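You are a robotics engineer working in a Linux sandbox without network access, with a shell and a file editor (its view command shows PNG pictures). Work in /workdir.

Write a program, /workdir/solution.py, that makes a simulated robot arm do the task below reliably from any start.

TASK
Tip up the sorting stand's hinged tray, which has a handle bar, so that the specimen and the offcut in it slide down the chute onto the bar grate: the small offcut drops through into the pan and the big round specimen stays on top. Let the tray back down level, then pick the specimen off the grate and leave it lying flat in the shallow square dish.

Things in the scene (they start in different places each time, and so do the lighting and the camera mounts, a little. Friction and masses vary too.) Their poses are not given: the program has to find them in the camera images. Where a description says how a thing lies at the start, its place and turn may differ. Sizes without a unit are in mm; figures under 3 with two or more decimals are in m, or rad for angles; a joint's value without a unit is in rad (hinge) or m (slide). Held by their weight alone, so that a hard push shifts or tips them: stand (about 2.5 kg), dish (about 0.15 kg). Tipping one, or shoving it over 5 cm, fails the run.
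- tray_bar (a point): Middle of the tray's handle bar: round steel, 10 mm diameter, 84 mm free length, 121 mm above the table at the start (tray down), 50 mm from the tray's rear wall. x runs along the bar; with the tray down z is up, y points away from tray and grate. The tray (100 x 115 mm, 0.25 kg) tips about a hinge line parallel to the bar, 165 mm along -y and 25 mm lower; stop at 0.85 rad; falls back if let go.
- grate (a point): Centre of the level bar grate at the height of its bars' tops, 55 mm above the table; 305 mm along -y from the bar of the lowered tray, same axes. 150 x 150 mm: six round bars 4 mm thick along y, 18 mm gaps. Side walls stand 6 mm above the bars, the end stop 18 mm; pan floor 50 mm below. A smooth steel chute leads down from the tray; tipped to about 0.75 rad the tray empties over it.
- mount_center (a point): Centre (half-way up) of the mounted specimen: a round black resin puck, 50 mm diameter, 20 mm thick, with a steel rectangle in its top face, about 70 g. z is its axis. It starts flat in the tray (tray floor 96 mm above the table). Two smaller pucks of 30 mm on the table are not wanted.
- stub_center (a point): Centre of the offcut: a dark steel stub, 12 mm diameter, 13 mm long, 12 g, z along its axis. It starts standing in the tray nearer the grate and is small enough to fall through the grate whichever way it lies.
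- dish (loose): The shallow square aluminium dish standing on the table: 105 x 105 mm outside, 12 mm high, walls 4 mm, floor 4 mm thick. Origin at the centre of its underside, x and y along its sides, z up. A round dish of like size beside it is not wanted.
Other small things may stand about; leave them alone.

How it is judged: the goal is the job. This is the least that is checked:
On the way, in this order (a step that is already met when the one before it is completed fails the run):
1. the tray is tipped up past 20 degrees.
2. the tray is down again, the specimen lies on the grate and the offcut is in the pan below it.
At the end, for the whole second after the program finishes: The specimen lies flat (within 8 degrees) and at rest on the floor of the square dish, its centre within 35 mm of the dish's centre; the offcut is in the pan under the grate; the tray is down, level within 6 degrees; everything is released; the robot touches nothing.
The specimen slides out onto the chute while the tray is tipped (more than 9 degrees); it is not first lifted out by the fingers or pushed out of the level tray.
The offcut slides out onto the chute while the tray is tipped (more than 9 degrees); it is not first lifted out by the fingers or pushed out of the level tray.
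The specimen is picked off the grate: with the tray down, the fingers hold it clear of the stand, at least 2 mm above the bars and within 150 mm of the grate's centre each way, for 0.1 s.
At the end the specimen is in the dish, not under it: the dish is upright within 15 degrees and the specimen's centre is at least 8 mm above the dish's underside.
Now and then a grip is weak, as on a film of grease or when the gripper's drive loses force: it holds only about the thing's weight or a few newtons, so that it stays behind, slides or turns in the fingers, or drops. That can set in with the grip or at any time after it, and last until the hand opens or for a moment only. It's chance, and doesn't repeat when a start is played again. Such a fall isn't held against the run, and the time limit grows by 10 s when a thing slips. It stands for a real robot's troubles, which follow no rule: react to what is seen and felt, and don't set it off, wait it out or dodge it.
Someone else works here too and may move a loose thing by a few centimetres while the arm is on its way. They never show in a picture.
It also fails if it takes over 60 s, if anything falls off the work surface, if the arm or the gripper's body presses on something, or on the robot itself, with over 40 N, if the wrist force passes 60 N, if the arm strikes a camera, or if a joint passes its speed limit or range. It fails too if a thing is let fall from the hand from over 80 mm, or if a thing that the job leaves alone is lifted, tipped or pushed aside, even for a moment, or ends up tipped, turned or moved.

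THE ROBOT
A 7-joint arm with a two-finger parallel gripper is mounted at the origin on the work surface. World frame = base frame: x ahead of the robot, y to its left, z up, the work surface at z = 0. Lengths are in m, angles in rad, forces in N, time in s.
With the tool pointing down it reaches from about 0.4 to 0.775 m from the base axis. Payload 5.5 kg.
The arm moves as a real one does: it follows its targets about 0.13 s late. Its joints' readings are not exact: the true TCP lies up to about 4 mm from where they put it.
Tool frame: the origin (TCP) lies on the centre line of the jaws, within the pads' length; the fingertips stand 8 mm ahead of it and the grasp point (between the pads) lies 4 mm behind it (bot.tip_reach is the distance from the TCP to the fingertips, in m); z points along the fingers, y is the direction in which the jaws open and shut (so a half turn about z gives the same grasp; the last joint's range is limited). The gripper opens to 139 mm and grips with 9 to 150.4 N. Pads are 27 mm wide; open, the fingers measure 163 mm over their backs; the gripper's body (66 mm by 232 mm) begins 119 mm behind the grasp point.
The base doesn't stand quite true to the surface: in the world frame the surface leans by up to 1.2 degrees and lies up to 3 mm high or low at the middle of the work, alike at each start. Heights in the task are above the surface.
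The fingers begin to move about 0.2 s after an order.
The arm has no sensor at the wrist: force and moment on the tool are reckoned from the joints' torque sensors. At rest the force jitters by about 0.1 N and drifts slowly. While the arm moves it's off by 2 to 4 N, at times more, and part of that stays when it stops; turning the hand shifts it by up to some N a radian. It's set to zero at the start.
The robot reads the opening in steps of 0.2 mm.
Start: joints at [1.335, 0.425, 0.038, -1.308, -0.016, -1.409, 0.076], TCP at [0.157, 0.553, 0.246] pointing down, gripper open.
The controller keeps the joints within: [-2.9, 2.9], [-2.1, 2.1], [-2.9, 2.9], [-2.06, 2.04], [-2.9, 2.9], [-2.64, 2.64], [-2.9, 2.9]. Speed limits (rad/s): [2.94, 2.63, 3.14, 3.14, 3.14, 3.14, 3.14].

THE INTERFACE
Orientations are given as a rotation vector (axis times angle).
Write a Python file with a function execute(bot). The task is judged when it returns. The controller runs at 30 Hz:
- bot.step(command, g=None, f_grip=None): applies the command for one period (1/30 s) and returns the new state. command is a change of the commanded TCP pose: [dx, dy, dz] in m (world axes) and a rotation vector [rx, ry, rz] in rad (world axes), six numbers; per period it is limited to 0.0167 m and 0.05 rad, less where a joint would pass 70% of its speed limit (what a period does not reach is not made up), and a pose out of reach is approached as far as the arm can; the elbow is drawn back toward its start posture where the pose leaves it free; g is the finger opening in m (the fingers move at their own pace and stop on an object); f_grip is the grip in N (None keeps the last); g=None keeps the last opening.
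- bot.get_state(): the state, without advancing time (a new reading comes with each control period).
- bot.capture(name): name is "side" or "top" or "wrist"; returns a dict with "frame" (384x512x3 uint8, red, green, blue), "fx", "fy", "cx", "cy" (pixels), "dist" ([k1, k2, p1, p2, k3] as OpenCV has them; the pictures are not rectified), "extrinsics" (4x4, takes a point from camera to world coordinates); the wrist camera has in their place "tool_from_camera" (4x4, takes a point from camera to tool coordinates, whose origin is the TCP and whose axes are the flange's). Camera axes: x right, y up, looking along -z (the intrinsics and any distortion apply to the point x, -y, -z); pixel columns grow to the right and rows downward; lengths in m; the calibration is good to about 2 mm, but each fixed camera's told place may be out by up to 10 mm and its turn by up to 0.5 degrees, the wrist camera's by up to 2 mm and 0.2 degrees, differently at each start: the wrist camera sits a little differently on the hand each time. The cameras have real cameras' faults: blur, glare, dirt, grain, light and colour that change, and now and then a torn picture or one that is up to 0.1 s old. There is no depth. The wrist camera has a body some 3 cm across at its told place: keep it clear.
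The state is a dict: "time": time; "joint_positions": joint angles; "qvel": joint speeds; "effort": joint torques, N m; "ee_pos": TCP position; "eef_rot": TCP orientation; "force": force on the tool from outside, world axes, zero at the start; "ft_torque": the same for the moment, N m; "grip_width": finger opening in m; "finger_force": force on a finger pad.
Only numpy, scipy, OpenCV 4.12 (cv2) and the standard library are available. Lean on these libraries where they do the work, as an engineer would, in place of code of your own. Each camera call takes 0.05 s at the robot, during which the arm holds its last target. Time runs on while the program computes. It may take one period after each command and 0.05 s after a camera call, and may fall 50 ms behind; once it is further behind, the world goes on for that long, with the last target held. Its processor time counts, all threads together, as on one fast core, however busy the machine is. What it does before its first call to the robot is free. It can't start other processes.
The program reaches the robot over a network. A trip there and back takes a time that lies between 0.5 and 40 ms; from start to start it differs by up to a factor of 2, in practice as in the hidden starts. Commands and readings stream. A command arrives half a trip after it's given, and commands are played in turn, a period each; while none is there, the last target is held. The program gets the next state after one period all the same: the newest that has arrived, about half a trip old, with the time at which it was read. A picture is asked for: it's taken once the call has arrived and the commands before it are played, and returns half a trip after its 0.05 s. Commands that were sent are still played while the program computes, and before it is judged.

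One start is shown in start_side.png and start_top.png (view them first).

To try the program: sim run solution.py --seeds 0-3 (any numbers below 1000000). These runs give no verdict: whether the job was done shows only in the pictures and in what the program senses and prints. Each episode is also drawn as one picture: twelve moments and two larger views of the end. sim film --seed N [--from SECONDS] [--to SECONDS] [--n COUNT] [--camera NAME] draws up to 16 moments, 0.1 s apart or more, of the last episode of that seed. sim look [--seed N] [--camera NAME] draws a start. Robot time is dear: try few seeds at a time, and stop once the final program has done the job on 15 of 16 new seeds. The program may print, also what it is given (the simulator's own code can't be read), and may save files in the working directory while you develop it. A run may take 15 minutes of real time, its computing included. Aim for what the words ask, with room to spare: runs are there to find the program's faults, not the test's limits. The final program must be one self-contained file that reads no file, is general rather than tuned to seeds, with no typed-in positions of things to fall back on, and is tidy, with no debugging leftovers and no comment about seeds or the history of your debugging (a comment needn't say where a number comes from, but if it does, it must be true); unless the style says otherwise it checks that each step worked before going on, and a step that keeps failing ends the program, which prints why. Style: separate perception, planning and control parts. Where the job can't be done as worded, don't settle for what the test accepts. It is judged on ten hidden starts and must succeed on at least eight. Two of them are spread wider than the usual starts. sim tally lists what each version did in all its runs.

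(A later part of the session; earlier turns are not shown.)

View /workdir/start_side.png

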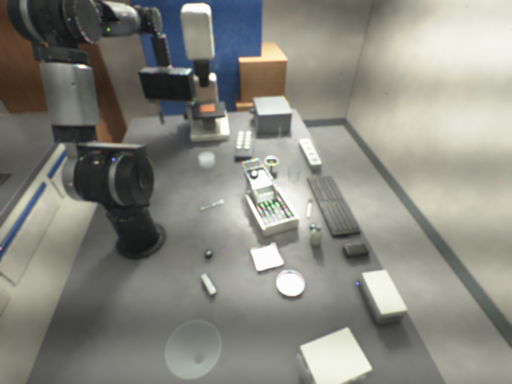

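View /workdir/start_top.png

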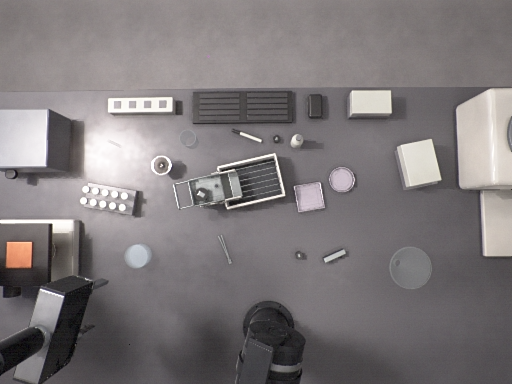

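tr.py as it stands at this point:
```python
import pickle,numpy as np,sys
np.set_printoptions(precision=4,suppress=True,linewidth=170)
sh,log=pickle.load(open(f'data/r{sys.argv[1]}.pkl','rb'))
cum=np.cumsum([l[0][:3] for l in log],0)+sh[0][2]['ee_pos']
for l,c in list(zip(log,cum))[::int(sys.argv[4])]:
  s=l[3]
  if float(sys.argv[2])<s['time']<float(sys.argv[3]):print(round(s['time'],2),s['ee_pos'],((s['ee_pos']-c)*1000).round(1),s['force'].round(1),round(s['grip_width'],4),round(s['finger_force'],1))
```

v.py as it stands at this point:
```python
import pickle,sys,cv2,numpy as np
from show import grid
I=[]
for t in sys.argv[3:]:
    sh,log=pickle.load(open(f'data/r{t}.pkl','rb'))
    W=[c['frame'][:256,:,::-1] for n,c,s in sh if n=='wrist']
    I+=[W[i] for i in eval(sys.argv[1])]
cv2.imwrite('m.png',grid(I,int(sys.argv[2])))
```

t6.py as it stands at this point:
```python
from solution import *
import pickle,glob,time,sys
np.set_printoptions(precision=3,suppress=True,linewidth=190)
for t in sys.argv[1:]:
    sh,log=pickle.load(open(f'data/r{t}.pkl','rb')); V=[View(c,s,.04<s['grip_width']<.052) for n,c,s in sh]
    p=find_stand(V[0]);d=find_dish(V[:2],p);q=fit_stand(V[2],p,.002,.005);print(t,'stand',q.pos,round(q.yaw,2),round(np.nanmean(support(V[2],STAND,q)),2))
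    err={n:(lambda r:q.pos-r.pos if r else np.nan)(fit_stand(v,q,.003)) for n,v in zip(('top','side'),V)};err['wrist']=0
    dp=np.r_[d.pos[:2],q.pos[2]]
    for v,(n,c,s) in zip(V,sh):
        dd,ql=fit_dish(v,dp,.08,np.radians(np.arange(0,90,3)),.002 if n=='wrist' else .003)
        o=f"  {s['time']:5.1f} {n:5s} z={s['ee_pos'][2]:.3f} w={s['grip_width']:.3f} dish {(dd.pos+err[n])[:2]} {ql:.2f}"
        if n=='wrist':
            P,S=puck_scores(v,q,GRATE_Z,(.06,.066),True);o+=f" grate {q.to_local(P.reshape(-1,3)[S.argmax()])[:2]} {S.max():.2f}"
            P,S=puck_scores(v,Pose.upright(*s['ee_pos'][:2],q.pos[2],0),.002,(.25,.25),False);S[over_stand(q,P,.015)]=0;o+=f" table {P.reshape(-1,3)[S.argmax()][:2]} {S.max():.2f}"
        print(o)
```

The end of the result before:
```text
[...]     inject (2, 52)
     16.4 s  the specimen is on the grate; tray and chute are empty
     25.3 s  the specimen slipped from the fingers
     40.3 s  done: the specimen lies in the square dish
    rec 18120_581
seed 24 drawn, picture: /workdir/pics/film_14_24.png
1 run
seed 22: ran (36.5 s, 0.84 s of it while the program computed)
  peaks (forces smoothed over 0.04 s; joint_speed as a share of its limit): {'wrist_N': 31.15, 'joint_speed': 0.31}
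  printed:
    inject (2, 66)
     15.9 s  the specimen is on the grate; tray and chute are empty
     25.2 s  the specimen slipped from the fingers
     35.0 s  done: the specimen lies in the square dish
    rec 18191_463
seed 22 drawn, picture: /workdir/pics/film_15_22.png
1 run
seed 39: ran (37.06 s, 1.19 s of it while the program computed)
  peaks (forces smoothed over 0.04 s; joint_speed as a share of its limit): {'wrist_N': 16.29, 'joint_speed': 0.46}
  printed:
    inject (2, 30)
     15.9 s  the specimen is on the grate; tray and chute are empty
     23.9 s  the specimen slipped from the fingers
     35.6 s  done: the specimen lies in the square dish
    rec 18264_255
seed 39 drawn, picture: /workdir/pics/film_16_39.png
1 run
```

```bash
cd /workdir; python3 tr.py 18016_560 6.8 12 3; python3 v.py "[2,3,4,5,6,-1]" 3 18120_581 18191_463 18264_255; python3 t6.py 18120_581 18191_463 18264_255; python3 tr.py 18191_463 25 35 4
```

View /workdir/m.png

```text
6.81 [0.4755 0.345  0.1213] [ 0.3  0.3 -1.9] [-1.1 -2.5 -2.7] 0.0095 18.0
6.91 [0.4755 0.3448 0.1225] [ 0.2  0.5 -2.9] [ 0.8 -2.  -3.6] 0.0095 18.0
7.01 [0.4753 0.3449 0.1247] [-0.   1.1 -3.4] [-1.3  0.2 -1.3] 0.0122 0.0
7.11 [0.4753 0.3449 0.1277] [-0.2  1.7 -3.9] [-1.7  0.7 -2.3] 0.0133 0.0
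7.21 [0.4755 0.3442 0.131 ] [-0.2  1.9 -4.5] [-1.   4.3 -1.2] 0.0114 6.4
7.31 [0.4756 0.3438 0.1348] [-0.3  2.8 -5.2] [-0.   4.8 -3. ] 0.0095 18.0
7.41 [0.4757 0.343  0.1392] [-0.5  3.3 -5.8] [-1.8  6.9 -2.5] 0.0095 18.0
7.51 [0.4758 0.3419 0.144 ] [-0.7  3.9 -6.3] [-1.4  7.6 -3.7] 0.0095 18.0
7.61 [0.4761 0.3402 0.1492] [-0.7  4.3 -6.7] [-3.   7.1 -2.5] 0.0093 18.0
7.71 [0.4765 0.3383 0.1547] [-0.8  4.7 -7. ] [-1.7  6.2 -3.4] 0.0093 18.0
7.81 [0.4769 0.336  0.1605] [-0.9  5.1 -7.1] [-2.7  6.5 -2. ] 0.0093 18.0
7.91 [0.4774 0.3335 0.1665] [-1.   5.5 -7.2] [-2.4  6.8 -0. ] 0.0093 18.1
8.01 [0.478  0.3307 0.1724] [-1.   5.9 -7.1] [-1.6  8.1 -0.4] 0.0091 18.2
8.11 [0.4786 0.3276 0.1784] [-1.1  6.3 -6.9] [-1.9  7.9  0.1] 0.0091 18.2
8.21 [0.4793 0.3242 0.1843] [-1.1  6.6 -6.7] [-1.3  8.2 -0.2] 0.0089 18.1
8.31 [0.48   0.3206 0.19  ] [-1.1  6.9 -6.3] [-3.3  8.6  1.4] 0.0089 18.1
8.41 [0.4807 0.3169 0.1955] [-1.1  7.  -5.9] [-2.5  7.6  1.8] 0.0087 18.0
8.51 [0.4816 0.313  0.2008] [-1.   7.1 -5.4] [-2.2  9.1  2.2] 0.0086 18.0
8.61 [0.4823 0.3092 0.2056] [-1.   7.1 -4.8] [-2.4  8.3  2.3] 0.0086 17.8
8.71 [0.4831 0.3053 0.2101] [-1.   6.9 -4.3] [-2.5  8.2  3. ] 0.0084 17.8
8.81 [0.4838 0.3015 0.2141] [-0.9  6.6 -3.7] [-2.8  8.5  2. ] 0.0084 17.7
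8.91 [0.4845 0.298  0.2177] [-0.8  6.3 -3.1] [-3.2  9.2  2. ] 0.0082 17.7
9.01 [0.4852 0.2947 0.221 ] [-0.7  5.9 -2.4] [-2.3  8.7  3.8] 0.008 17.6
9.11 [0.4858 0.2918 0.2237] [-0.6  5.5 -1.8] [-2.   8.4  4.3] 0.008 17.6
9.21 [0.4863 0.2893 0.226 ] [-0.4  4.9 -1.2] [-2.1  8.7  4.9] 0.0078 17.6
9.31 [0.4867 0.2871 0.2278] [-0.3  4.2 -0.7] [-3.8  8.2  5.6] 0.0078 17.5
9.41 [0.487  0.2855 0.2292] [-0.1  3.5 -0.1] [-3.1  8.3  5.3] 0.0078 17.5
9.51 [0.4872 0.2844 0.2302] [-0.   2.9  0.5] [-2.9  8.5  6.2] 0.0078 17.5
9.61 [0.4873 0.2839 0.2308] [0.1 2.3 1. ] [-3.   8.6  6. ] 0.0078 17.4
9.71 [0.4873 0.2837 0.231 ] [0.1 2.2 1.2] [-3.6  8.2  5.9] 0.0076 17.3
9.81 [0.4873 0.2837 0.231 ] [0.1 2.1 1.2] [-4.1  7.8  5. ] 0.0076 17.2
9.91 [0.4874 0.2836 0.2311] [0.2 2.  1.3] [-4.6  7.2  4.2] 0.0076 17.1
10.01 [0.4874 0.2836 0.2311] [0.2 2.  1.4] [-5.3  7.2  3.9] 0.0076 16.9
10.11 [0.4874 0.2835 0.2312] [0.2 2.  1.4] [-5.2  6.8  4. ] 0.0076 16.9
10.21 [0.4874 0.2835 0.2312] [0.2 2.  1.4] [-5.   6.8  3.9] 0.0076 16.9
10.31 [0.4874 0.2835 0.2312] [0.3 1.6 1.7] [-4.8  6.8  3.9] 0.0076 16.9
10.41 [0.4874 0.2836 0.2312] [0.5 0.1 2.9] [-3.3  6.7  4.2] 0.0076 16.9
10.51 [0.4873 0.284  0.2308] [ 1.  -2.6  5. ] [-3.5  5.   3.9] 0.0076 16.7
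10.61 [0.4871 0.2858 0.2293] [ 1.6 -4.9  6.9] [-3.7  3.3  4.2] 0.0074 16.6
10.71 [0.4865 0.2905 0.2256] [ 2.  -5.3  7.9] [-3.7 13.1 10.7] 0.0046 13.4
10.81 [0.4856 0.2948 0.2211] [ 1.1 -1.   3.4] [-1.5  2.1 -0.8] 0.0006 0.0
10.91 [0.4847 0.2948 0.2184] [ 0.2 -0.9  0.7] [0.6 1.5 0.9] 0.0004 0.0
11.01 [0.4849 0.2951 0.2181] [ 0.4 -0.6  0.4] [1.  1.7 0.7] 0.0163 0.0
11.11 [0.4848 0.2956 0.218 ] [ 0.3 -0.2  0.3] [0.4 1.4 0.2] 0.0397 0.0
11.21 [0.4847 0.2959 0.2179] [0.1 0.2 0.2] [-0.1  1.2 -0.2] 0.0443 0.0
11.31 [0.4845 0.2962 0.2178] [-0.   0.4  0.1] [ 0.   1.1 -0.3] 0.0448 0.0
11.41 [0.4844 0.2963 0.2177] [-0.1  0.6 -2. ] [ 0.1  1.1 -0.5] 0.045 0.0
11.51 [0.4843 0.2962 0.2184] [ -0.3   0.4 -10.6] [ 0.   1.2 -1.4] 0.045 0.0
11.61 [0.4839 0.2959 0.2255] [ -0.6   0.1 -16.6] [-0.4  1.1 -2.8] 0.045 0.0
11.71 [0.4846 0.2961 0.2384] [  0.1   0.4 -14.9] [-0.4  0.6 -1.5] 0.045 0.0
11.81 [0.4853 0.2964 0.251 ] [ 0.8  0.6 -6.7] [-0.7  0.1 -0. ] 0.045 0.0
11.91 [0.4855 0.2965 0.2575] [ 1.4  2.5 -0.6] [-0.4  1.2 -0.4] 0.045 0.0
18120_581 stand [ 0.589 -0.056  0.006] 0.01 0.6
    0.1 top   z=0.246 w=0.139 dish [ 0.39 -0.37] 0.98
    0.1 side  z=0.246 w=0.139 dish [ 0.391 -0.371] 0.97
    3.6 wrist z=0.286 w=0.139 dish [ 0.386 -0.304] 0.00 grate [-0.057 -0.055] 0.00 table [ 0.646 -0.153] 0.23
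   16.4 wrist z=0.291 w=0.139 dish [ 0.385 -0.303] 0.00 grate [-0.    -0.048] 0.75 table [ 0.607 -0.152] 0.27
   18.9 wrist z=0.102 w=0.100 dish [ 0.305 -0.464] 0.00 grate [ 0.    -0.054] 0.43 table [ 0.781 -0.094] 0.23
   25.3 wrist z=0.176 w=0.139 dish [ 0.358 -0.393] 0.98 grate [-0.06  -0.066] 0.00 table [ 0.377 -0.31 ] 0.64
   27.9 wrist z=0.049 w=0.100 dish [ 0.356 -0.388] 0.98 grate [-0.06  -0.066] 0.00 table [ 0.38  -0.303] 0.60
   33.4 wrist z=0.126 w=0.049 dish [ 0.357 -0.394] 0.98 grate [-0.06  -0.066] 0.00 table [ 0.569 -0.328] 0.32
   34.9 wrist z=0.047 w=0.049 dish [ 0.356 -0.395] 0.34 grate [-0.06  -0.066] 0.00 table [ 0.359 -0.465] 0.22
   35.0 top   z=0.047 w=0.049 dish [ 0.359 -0.383] 0.67
   35.0 side  z=0.048 w=0.049 dish [ 0.361 -0.388] 0.94
   35.7 wrist z=0.047 w=0.049 dish [ 0.356 -0.395] 0.42 grate [-0.06  -0.066] 0.00 table [ 0.397 -0.468] 0.12
   35.7 top   z=0.047 w=0.049 dish [ 0.36  -0.383] 0.64
   35.8 side  z=0.047 w=0.049 dish [ 0.36  -0.385] 0.90
   37.9 wrist z=0.021 w=0.049 dish [ 0.356 -0.395] 0.41 grate [-0.06  -0.066] 0.00 table [ 0.338 -0.466] 0.13
   38.0 top   z=0.021 w=0.049 dish [ 0.359 -0.383] 0.61
   38.0 side  z=0.021 w=0.049 dish [ 0.361 -0.389] 0.80
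   40.3 wrist z=0.176 w=0.139 dish [ 0.358 -0.394] 0.91 grate [-0.06  -0.066] 0.00 table [ 0.364 -0.384] 1.07
18191_463 stand [0.559 0.059 0.005] 0.09 0.99
    0.1 top   z=0.246 w=0.139 dish [ 0.582 -0.4  ] 0.98
    0.1 side  z=0.246 w=0.139 dish [ 0.583 -0.403] 0.99
    3.0 wrist z=0.285 w=0.139 dish [ 0.497 -0.485] 0.00 grate [0.011 0.053] 0.04 table [ 0.451 -0.026] 0.16
   15.9 wrist z=0.290 w=0.139 dish [ 0.497 -0.485] 0.00 grate [ 0.001 -0.029] 0.66 table [ 0.683 -0.063] 0.19
   18.5 wrist z=0.101 w=0.100 dish [ 0.497 -0.485] 0.00 grate [ 0.    -0.033] 0.48 table [0.443 0.003] 0.16
   25.2 wrist z=0.175 w=0.139 dish [ 0.584 -0.402] 0.99 grate [-0.06  -0.066] 0.00 table [ 0.562 -0.409] 1.14
   26.9 wrist z=0.049 w=0.100 dish [ 0.582 -0.402] 0.99 grate [-0.06  -0.066] 0.00 table [ 0.562 -0.409] 1.11
   30.8 wrist z=0.127 w=0.049 dish [ 0.585 -0.403] 1.00 grate [-0.06  -0.066] 0.00 table [ 0.682 -0.256] 0.13
   32.1 wrist z=0.049 w=0.049 dish [ 0.585 -0.403] 0.99 grate [-0.06  -0.066] 0.00 table [ 0.517 -0.436] 0.15
   32.8 wrist z=0.040 w=0.049 dish [ 0.585 -0.403] 0.99 grate [-0.06  -0.066] 0.00 table [ 0.68  -0.335] 0.12
   35.0 wrist z=0.175 w=0.139 dish [ 0.586 -0.403] 0.99 grate [-0.06  -0.066] 0.00 table [ 0.591 -0.4  ] 1.16
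18264_255 stand [0.437 0.069 0.004] -0.09 0.94
    0.1 top   z=0.246 w=0.139 dish [ 0.621 -0.113] 0.99
    0.1 side  z=0.246 w=0.139 dish [ 0.62  -0.108] 0.97
    2.9 wrist z=0.285 w=0.139 dish [ 0.563 -0.034] 0.00 grate [0.013 0.053] -0.13 table [0.435 0.397] 0.18
   15.9 wrist z=0.289 w=0.139 dish [ 0.564 -0.035] 0.00 grate [ 0.    -0.032] 0.63 table [0.436 0.396] 0.20
   18.4 wrist z=0.100 w=0.100 dish [ 0.623 -0.113] 0.00 grate [-0.002 -0.035] 0.71 table [ 0.547 -0.006] 0.12
   23.9 wrist z=0.174 w=0.139 dish [ 0.55  -0.039] 0.16 grate [-0.003 -0.033] 0.73 table [ 0.314 -0.104] 0.48
   25.3 wrist z=0.101 w=0.100 dish [ 0.622 -0.113] 0.00 grate [-0.004 -0.034] 0.71 table [ 0.548 -0.   ] 0.12
   30.3 wrist z=0.125 w=0.049 dish [ 0.62  -0.116] 1.00 grate [-0.06  -0.066] 0.00 table [ 0.725 -0.08 ] 0.26
   31.6 wrist z=0.047 w=0.049 dish [ 0.62  -0.116] 1.00 grate [-0.06  -0.066] 0.00 table [ 0.721 -0.081] 0.21
   33.2 wrist z=0.025 w=0.049 dish [ 0.62  -0.116] 1.00 grate [-0.06  -0.066] 0.00 table [ 0.726 -0.091] 0.23
   35.6 wrist z=0.174 w=0.139 dish [ 0.62  -0.116] 0.99 grate [0.037 0.008] 0.09 table [ 0.618 -0.114] 1.21
25.04 [ 0.5255 -0.3045  0.175 ] [-0.1  0.2 -0. ] [0.3 1.5 1.2] 0.1387 0.0
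25.18 [ 0.5254 -0.3044  0.1747] [-0.1  0.3 -0.4] [-0.1  1.2  0.8] 0.1387 0.0
25.48 [ 0.5256 -0.3044  0.1744] [-0.9  3.   2.7] [-0.1  1.7  0.9] 0.1387 0.0
25.62 [ 0.5274 -0.3078  0.1722] [-3.2 11.2 14.6] [0.1 3.2 2.8] 0.1305 0.0
25.75 [ 0.5323 -0.3201  0.1586] [-4.8 17.6 23.6] [2.1 3.5 2.9] 0.1034 0.0
25.88 [ 0.5379 -0.3389  0.134 ] [-6.9 21.1 25.9] [0.9 3.9 1.6] 0.1001 0.0
26.02 [ 0.5447 -0.3609  0.1062] [-7.7 20.9 24.4] [2.2 1.4 0.8] 0.0999 0.0
26.15 [ 0.5513 -0.3821  0.0793] [-7.1 16.8 18.3] [0.5 1.1 0.7] 0.0999 0.0
26.28 [ 0.5561 -0.3986  0.0576] [-5.6  9.8  8. ] [1.2 1.9 0.3] 0.0999 0.0
26.42 [ 0.559  -0.4073  0.0467] [-3.1  2.4 -1.4] [0.7 0.1 0.2] 0.0999 0.0
26.55 [ 0.5613 -0.409   0.0472] [-0.8  0.7 -0.8] [1.2 2.4 0.6] 0.0999 0.0
26.68 [ 0.5626 -0.4093  0.0491] [0.5 0.4 1.1] [0.3 2.  0.8] 0.0999 0.0
26.82 [ 0.5631 -0.4091  0.0494] [1.  0.6 1.3] [0.4 2.3 0.6] 0.0999 0.0
27.02 [ 0.5631 -0.4095  0.0493] [0.9 0.2 1.3] [0.5 1.8 0.1] 0.0999 0.0
27.15 [ 0.5629 -0.4097  0.0492] [ 0.8 -0.   1.2] [ 0.4  2.3 -0.2] 0.0979 0.0
27.28 [ 0.5626 -0.4095  0.0489] [0.5 0.1 0.8] [0.2 1.9 0.1] 0.0751 0.0
27.42 [ 0.5625 -0.4095  0.0485] [0.4 0.1 2.9] [0.7 1.5 0.2] 0.0722 0.0
27.55 [ 0.5627 -0.4097  0.0467] [ 0.6 -0.   4.3] [0.8 1.4 1.1] 0.072 0.0
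27.68 [ 0.5624 -0.4094  0.0428] [0.3 0.3 3.7] [1.  2.2 1.8] 0.072 0.0
27.82 [ 0.5622 -0.4093  0.0391] [0.1 0.4 3.2] [1.3 2.5 0.2] 0.072 0.0
27.95 [ 0.5623 -0.4093  0.0359] [0.1 0.3 3.3] [1.9 1.1 0.7] 0.072 0.0
28.08 [ 0.5623 -0.4094  0.0327] [0.1 0.3 3.4] [1.  1.6 1.1] 0.072 0.0
28.22 [ 0.5623 -0.4094  0.0295] [0.1 0.3 3.4] [1.8 1.6 1.7] 0.072 0.0
28.35 [ 0.5623 -0.4094  0.0262] [0.1 0.3 3.4] [1.8 0.7 1.4] 0.072 0.0
28.48 [ 0.5622 -0.4093  0.0231] [0.1 0.4 1. ] [1.3 1.3 1.2] 0.072 0.0
28.62 [ 0.5621 -0.4092  0.0221] [-0.   0.4  0. ] [0.9 1.3 2.1] 0.072 0.0
28.75 [ 0.5622 -0.4093  0.022 ] [ 0.1  0.4 -0. ] [1.2 1.2 1.8] 0.0699 0.0
28.88 [ 0.5629 -0.4096  0.0226] [0.8 0.  0.6] [ 7.3  6.1 36.1] 0.0494 50.8
29.02 [ 0.5638 -0.4097  0.0233] [ 1.7 -0.1  0.8] [ 3.5  5.  22.6] 0.0494 42.6
29.15 [ 0.5636 -0.4095  0.0236] [ 1.5  0.1 -9.1] [2.5 1.  1. ] 0.0494 30.8
29.28 [ 0.5607 -0.4079  0.0314] [ -1.4   1.8 -22.5] [ 0.9  0.7 -3.2] 0.0494 30.0
29.42 [ 0.5617 -0.409   0.0543] [ -0.5   0.7 -26. ] [ 1.5  0.9 -1.7] 0.0494 30.0
29.55 [ 0.5626 -0.4097  0.0819] [  0.5  -0.  -23. ] [ 1.6  1.6 -1.7] 0.0494 30.0
29.68 [ 0.563  -0.41    0.1065] [  0.9  -0.4 -14.7] [ 1.3  0.8 -1.7] 0.0494 30.0
29.82 [ 0.5631 -0.4101  0.122 ] [ 1.  -0.9 -3.1] [0.8 1.6 0.8] 0.0494 30.0
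29.95 [ 0.5622 -0.4089  0.125 ] [  0.8 -10.2  -0.4] [ 1.5 -1.1 -0.4] 0.0494 30.0
30.08 [ 0.5596 -0.3976  0.1232] [ -0.6 -16.7  -2.7] [ 0.5  0.6 -1.4] 0.0494 30.0
30.22 [ 0.5597 -0.3797  0.1257] [  0.4 -12.1  -0.6] [ 0.9  0.7 -1.4] 0.0494 30.0
30.35 [ 0.5605 -0.367   0.1286] [ 1.4 -1.3  2.2] [ 0.7  2.  -0.1] 0.0494 30.0
30.48 [ 0.5603 -0.3651  0.1283] [1.1 0.7 1.9] [ 1.4  1.1 -0.2] 0.0494 30.0
30.62 [ 0.5598 -0.3652  0.1272] [0.6 0.6 0.8] [ 1.5  1.4 -0.1] 0.0494 30.0
30.75 [ 0.5595 -0.3653  0.1266] [0.3 0.4 0.2] [1.1 1.7 0.8] 0.0494 30.0
30.94 [ 0.5594 -0.3655  0.1265] [-1.1  2.1  4.1] [1.4 1.9 1.3] 0.0494 30.0
31.07 [ 0.5611 -0.3678  0.1223] [-4.6  7.1 15.7] [0.7 2.6 2.5] 0.0494 30.0
31.21 [ 0.5667 -0.376   0.1067] [-6.6  9.6 22.7] [0.  2.3 1.4] 0.0494 30.0
31.34 [ 0.5731 -0.3858  0.0819] [-7.3  9.9 19.6] [1.9 1.5 0.7] 0.0494 30.0
31.48 [ 0.5788 -0.395   0.0589] [-6.   6.8  9.7] [ 0.4  1.4 -0.4] 0.0494 30.0
31.61 [ 0.5825 -0.4005  0.0463] [-2.8  2.2 -1.1] [ 2.1  1.8 -1.2] 0.0494 30.0
31.74 [ 0.5845 -0.4021  0.0463] [-0.9  0.6 -1.1] [ 0.5  1.4 -0.4] 0.0494 30.0
31.88 [ 0.5854 -0.4027  0.0482] [ 0.1 -0.1  0.8] [ 0.5  0.3 -0.6] 0.0494 30.0
32.01 [ 0.5856 -0.4028  0.0486] [ 0.2 -0.1  1.2] [ 0.3  0.7 -1.4] 0.0494 30.0
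32.21 [ 0.5857 -0.4028  0.0486] [ 0.4 -0.1  2.6] [ 0.3  0.5 -1.7] 0.0494 30.0
32.34 [ 0.5866 -0.4033  0.0481] [ 1.3 -0.6  4. ] [ 1.1 -0.5 -0.8] 0.0494 30.0
32.48 [ 0.5863 -0.4028  0.0454] [ 0.9 -0.1  3.1] [ 1.6 -0.1 -0.5] 0.0494 30.0
32.61 [ 0.5861 -0.4021  0.0426] [0.7 0.6 2.2] [1.1 0.8 1. ] 0.0494 30.0
32.74 [ 0.5859 -0.4021  0.0406] [0.5 0.6 2. ] [0.2 1.7 2.4] 0.0494 30.0
32.94 [ 0.5852 -0.402   0.0398] [-0.1  0.7 -1.8] [1.3 1.6 1.1] 0.0494 30.0
33.08 [ 0.5851 -0.4019  0.0403] [-0.2  0.8 -1.3] [1.8 0.9 1.2] 0.0515 0.0
33.21 [ 0.5854 -0.4022  0.0412] [ 0.1  0.5 -0.4] [1.4 0.4 1.2] 0.057 0.0
33.34 [ 0.5855 -0.4023  0.0417] [ 0.2  0.4 -0.4] [1.4 0.9 1. ] 0.0574 0.0
33.48 [ 0.585  -0.4021  0.0431] [-0.3  0.6 -9.6] [ 1.   0.8 -1.8] 0.0574 0.0
33.61 [ 0.5846 -0.4021  0.0533] [ -0.7   0.6 -13.9] [ 1.8  1.9 -1. ] 0.0574 0.0
33.74 [ 0.5864 -0.4025  0.0684] [ 1.1  0.1 -3.2] [0.7 3.  1. ] 0.0574 0.0
33.88 [ 0.5862 -0.4027  0.0739] [ 2.7 -3.9 -4.1] [ 2.   2.1 -1.2] 0.0574 0.0
34.01 [ 0.5823 -0.398   0.0779] [  3.7 -10.  -17.8] [ 1.2  0.3 -1.5] 0.0733 0.0
34.14 [ 0.5771 -0.3868  0.0957] [  5.3 -13.8 -24.4] [ 1.   1.  -1.3] 0.1108 0.0
34.27 [ 0.5717 -0.3723  0.1227] [  7.  -14.8 -22.6] [ 1.4  1.1 -0.2] 0.1364 0.0
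34.41 [ 0.5657 -0.3572  0.1489] [  6.5 -11.9 -16.2] [0.6 0.5 0.2] 0.1385 0.0
34.54 [ 0.5608 -0.3454  0.1686] [ 4.2 -5.9 -6.1] [1.4 2.  1.4] 0.1387 0.0
34.67 [ 0.5581 -0.3399  0.1762] [ 1.6 -0.7  1.2] [1.8 1.2 1. ] 0.1387 0.0
34.81 [ 0.5567 -0.339   0.1755] [0.3 0.2 0.4] [ 2.1  0.9 -0.6] 0.1387 0.0
34.94 [ 0.5564 -0.3389  0.1746] [-0.   0.3 -0.4] [ 2.8  1.3 -1.1] 0.1387 0.0
```

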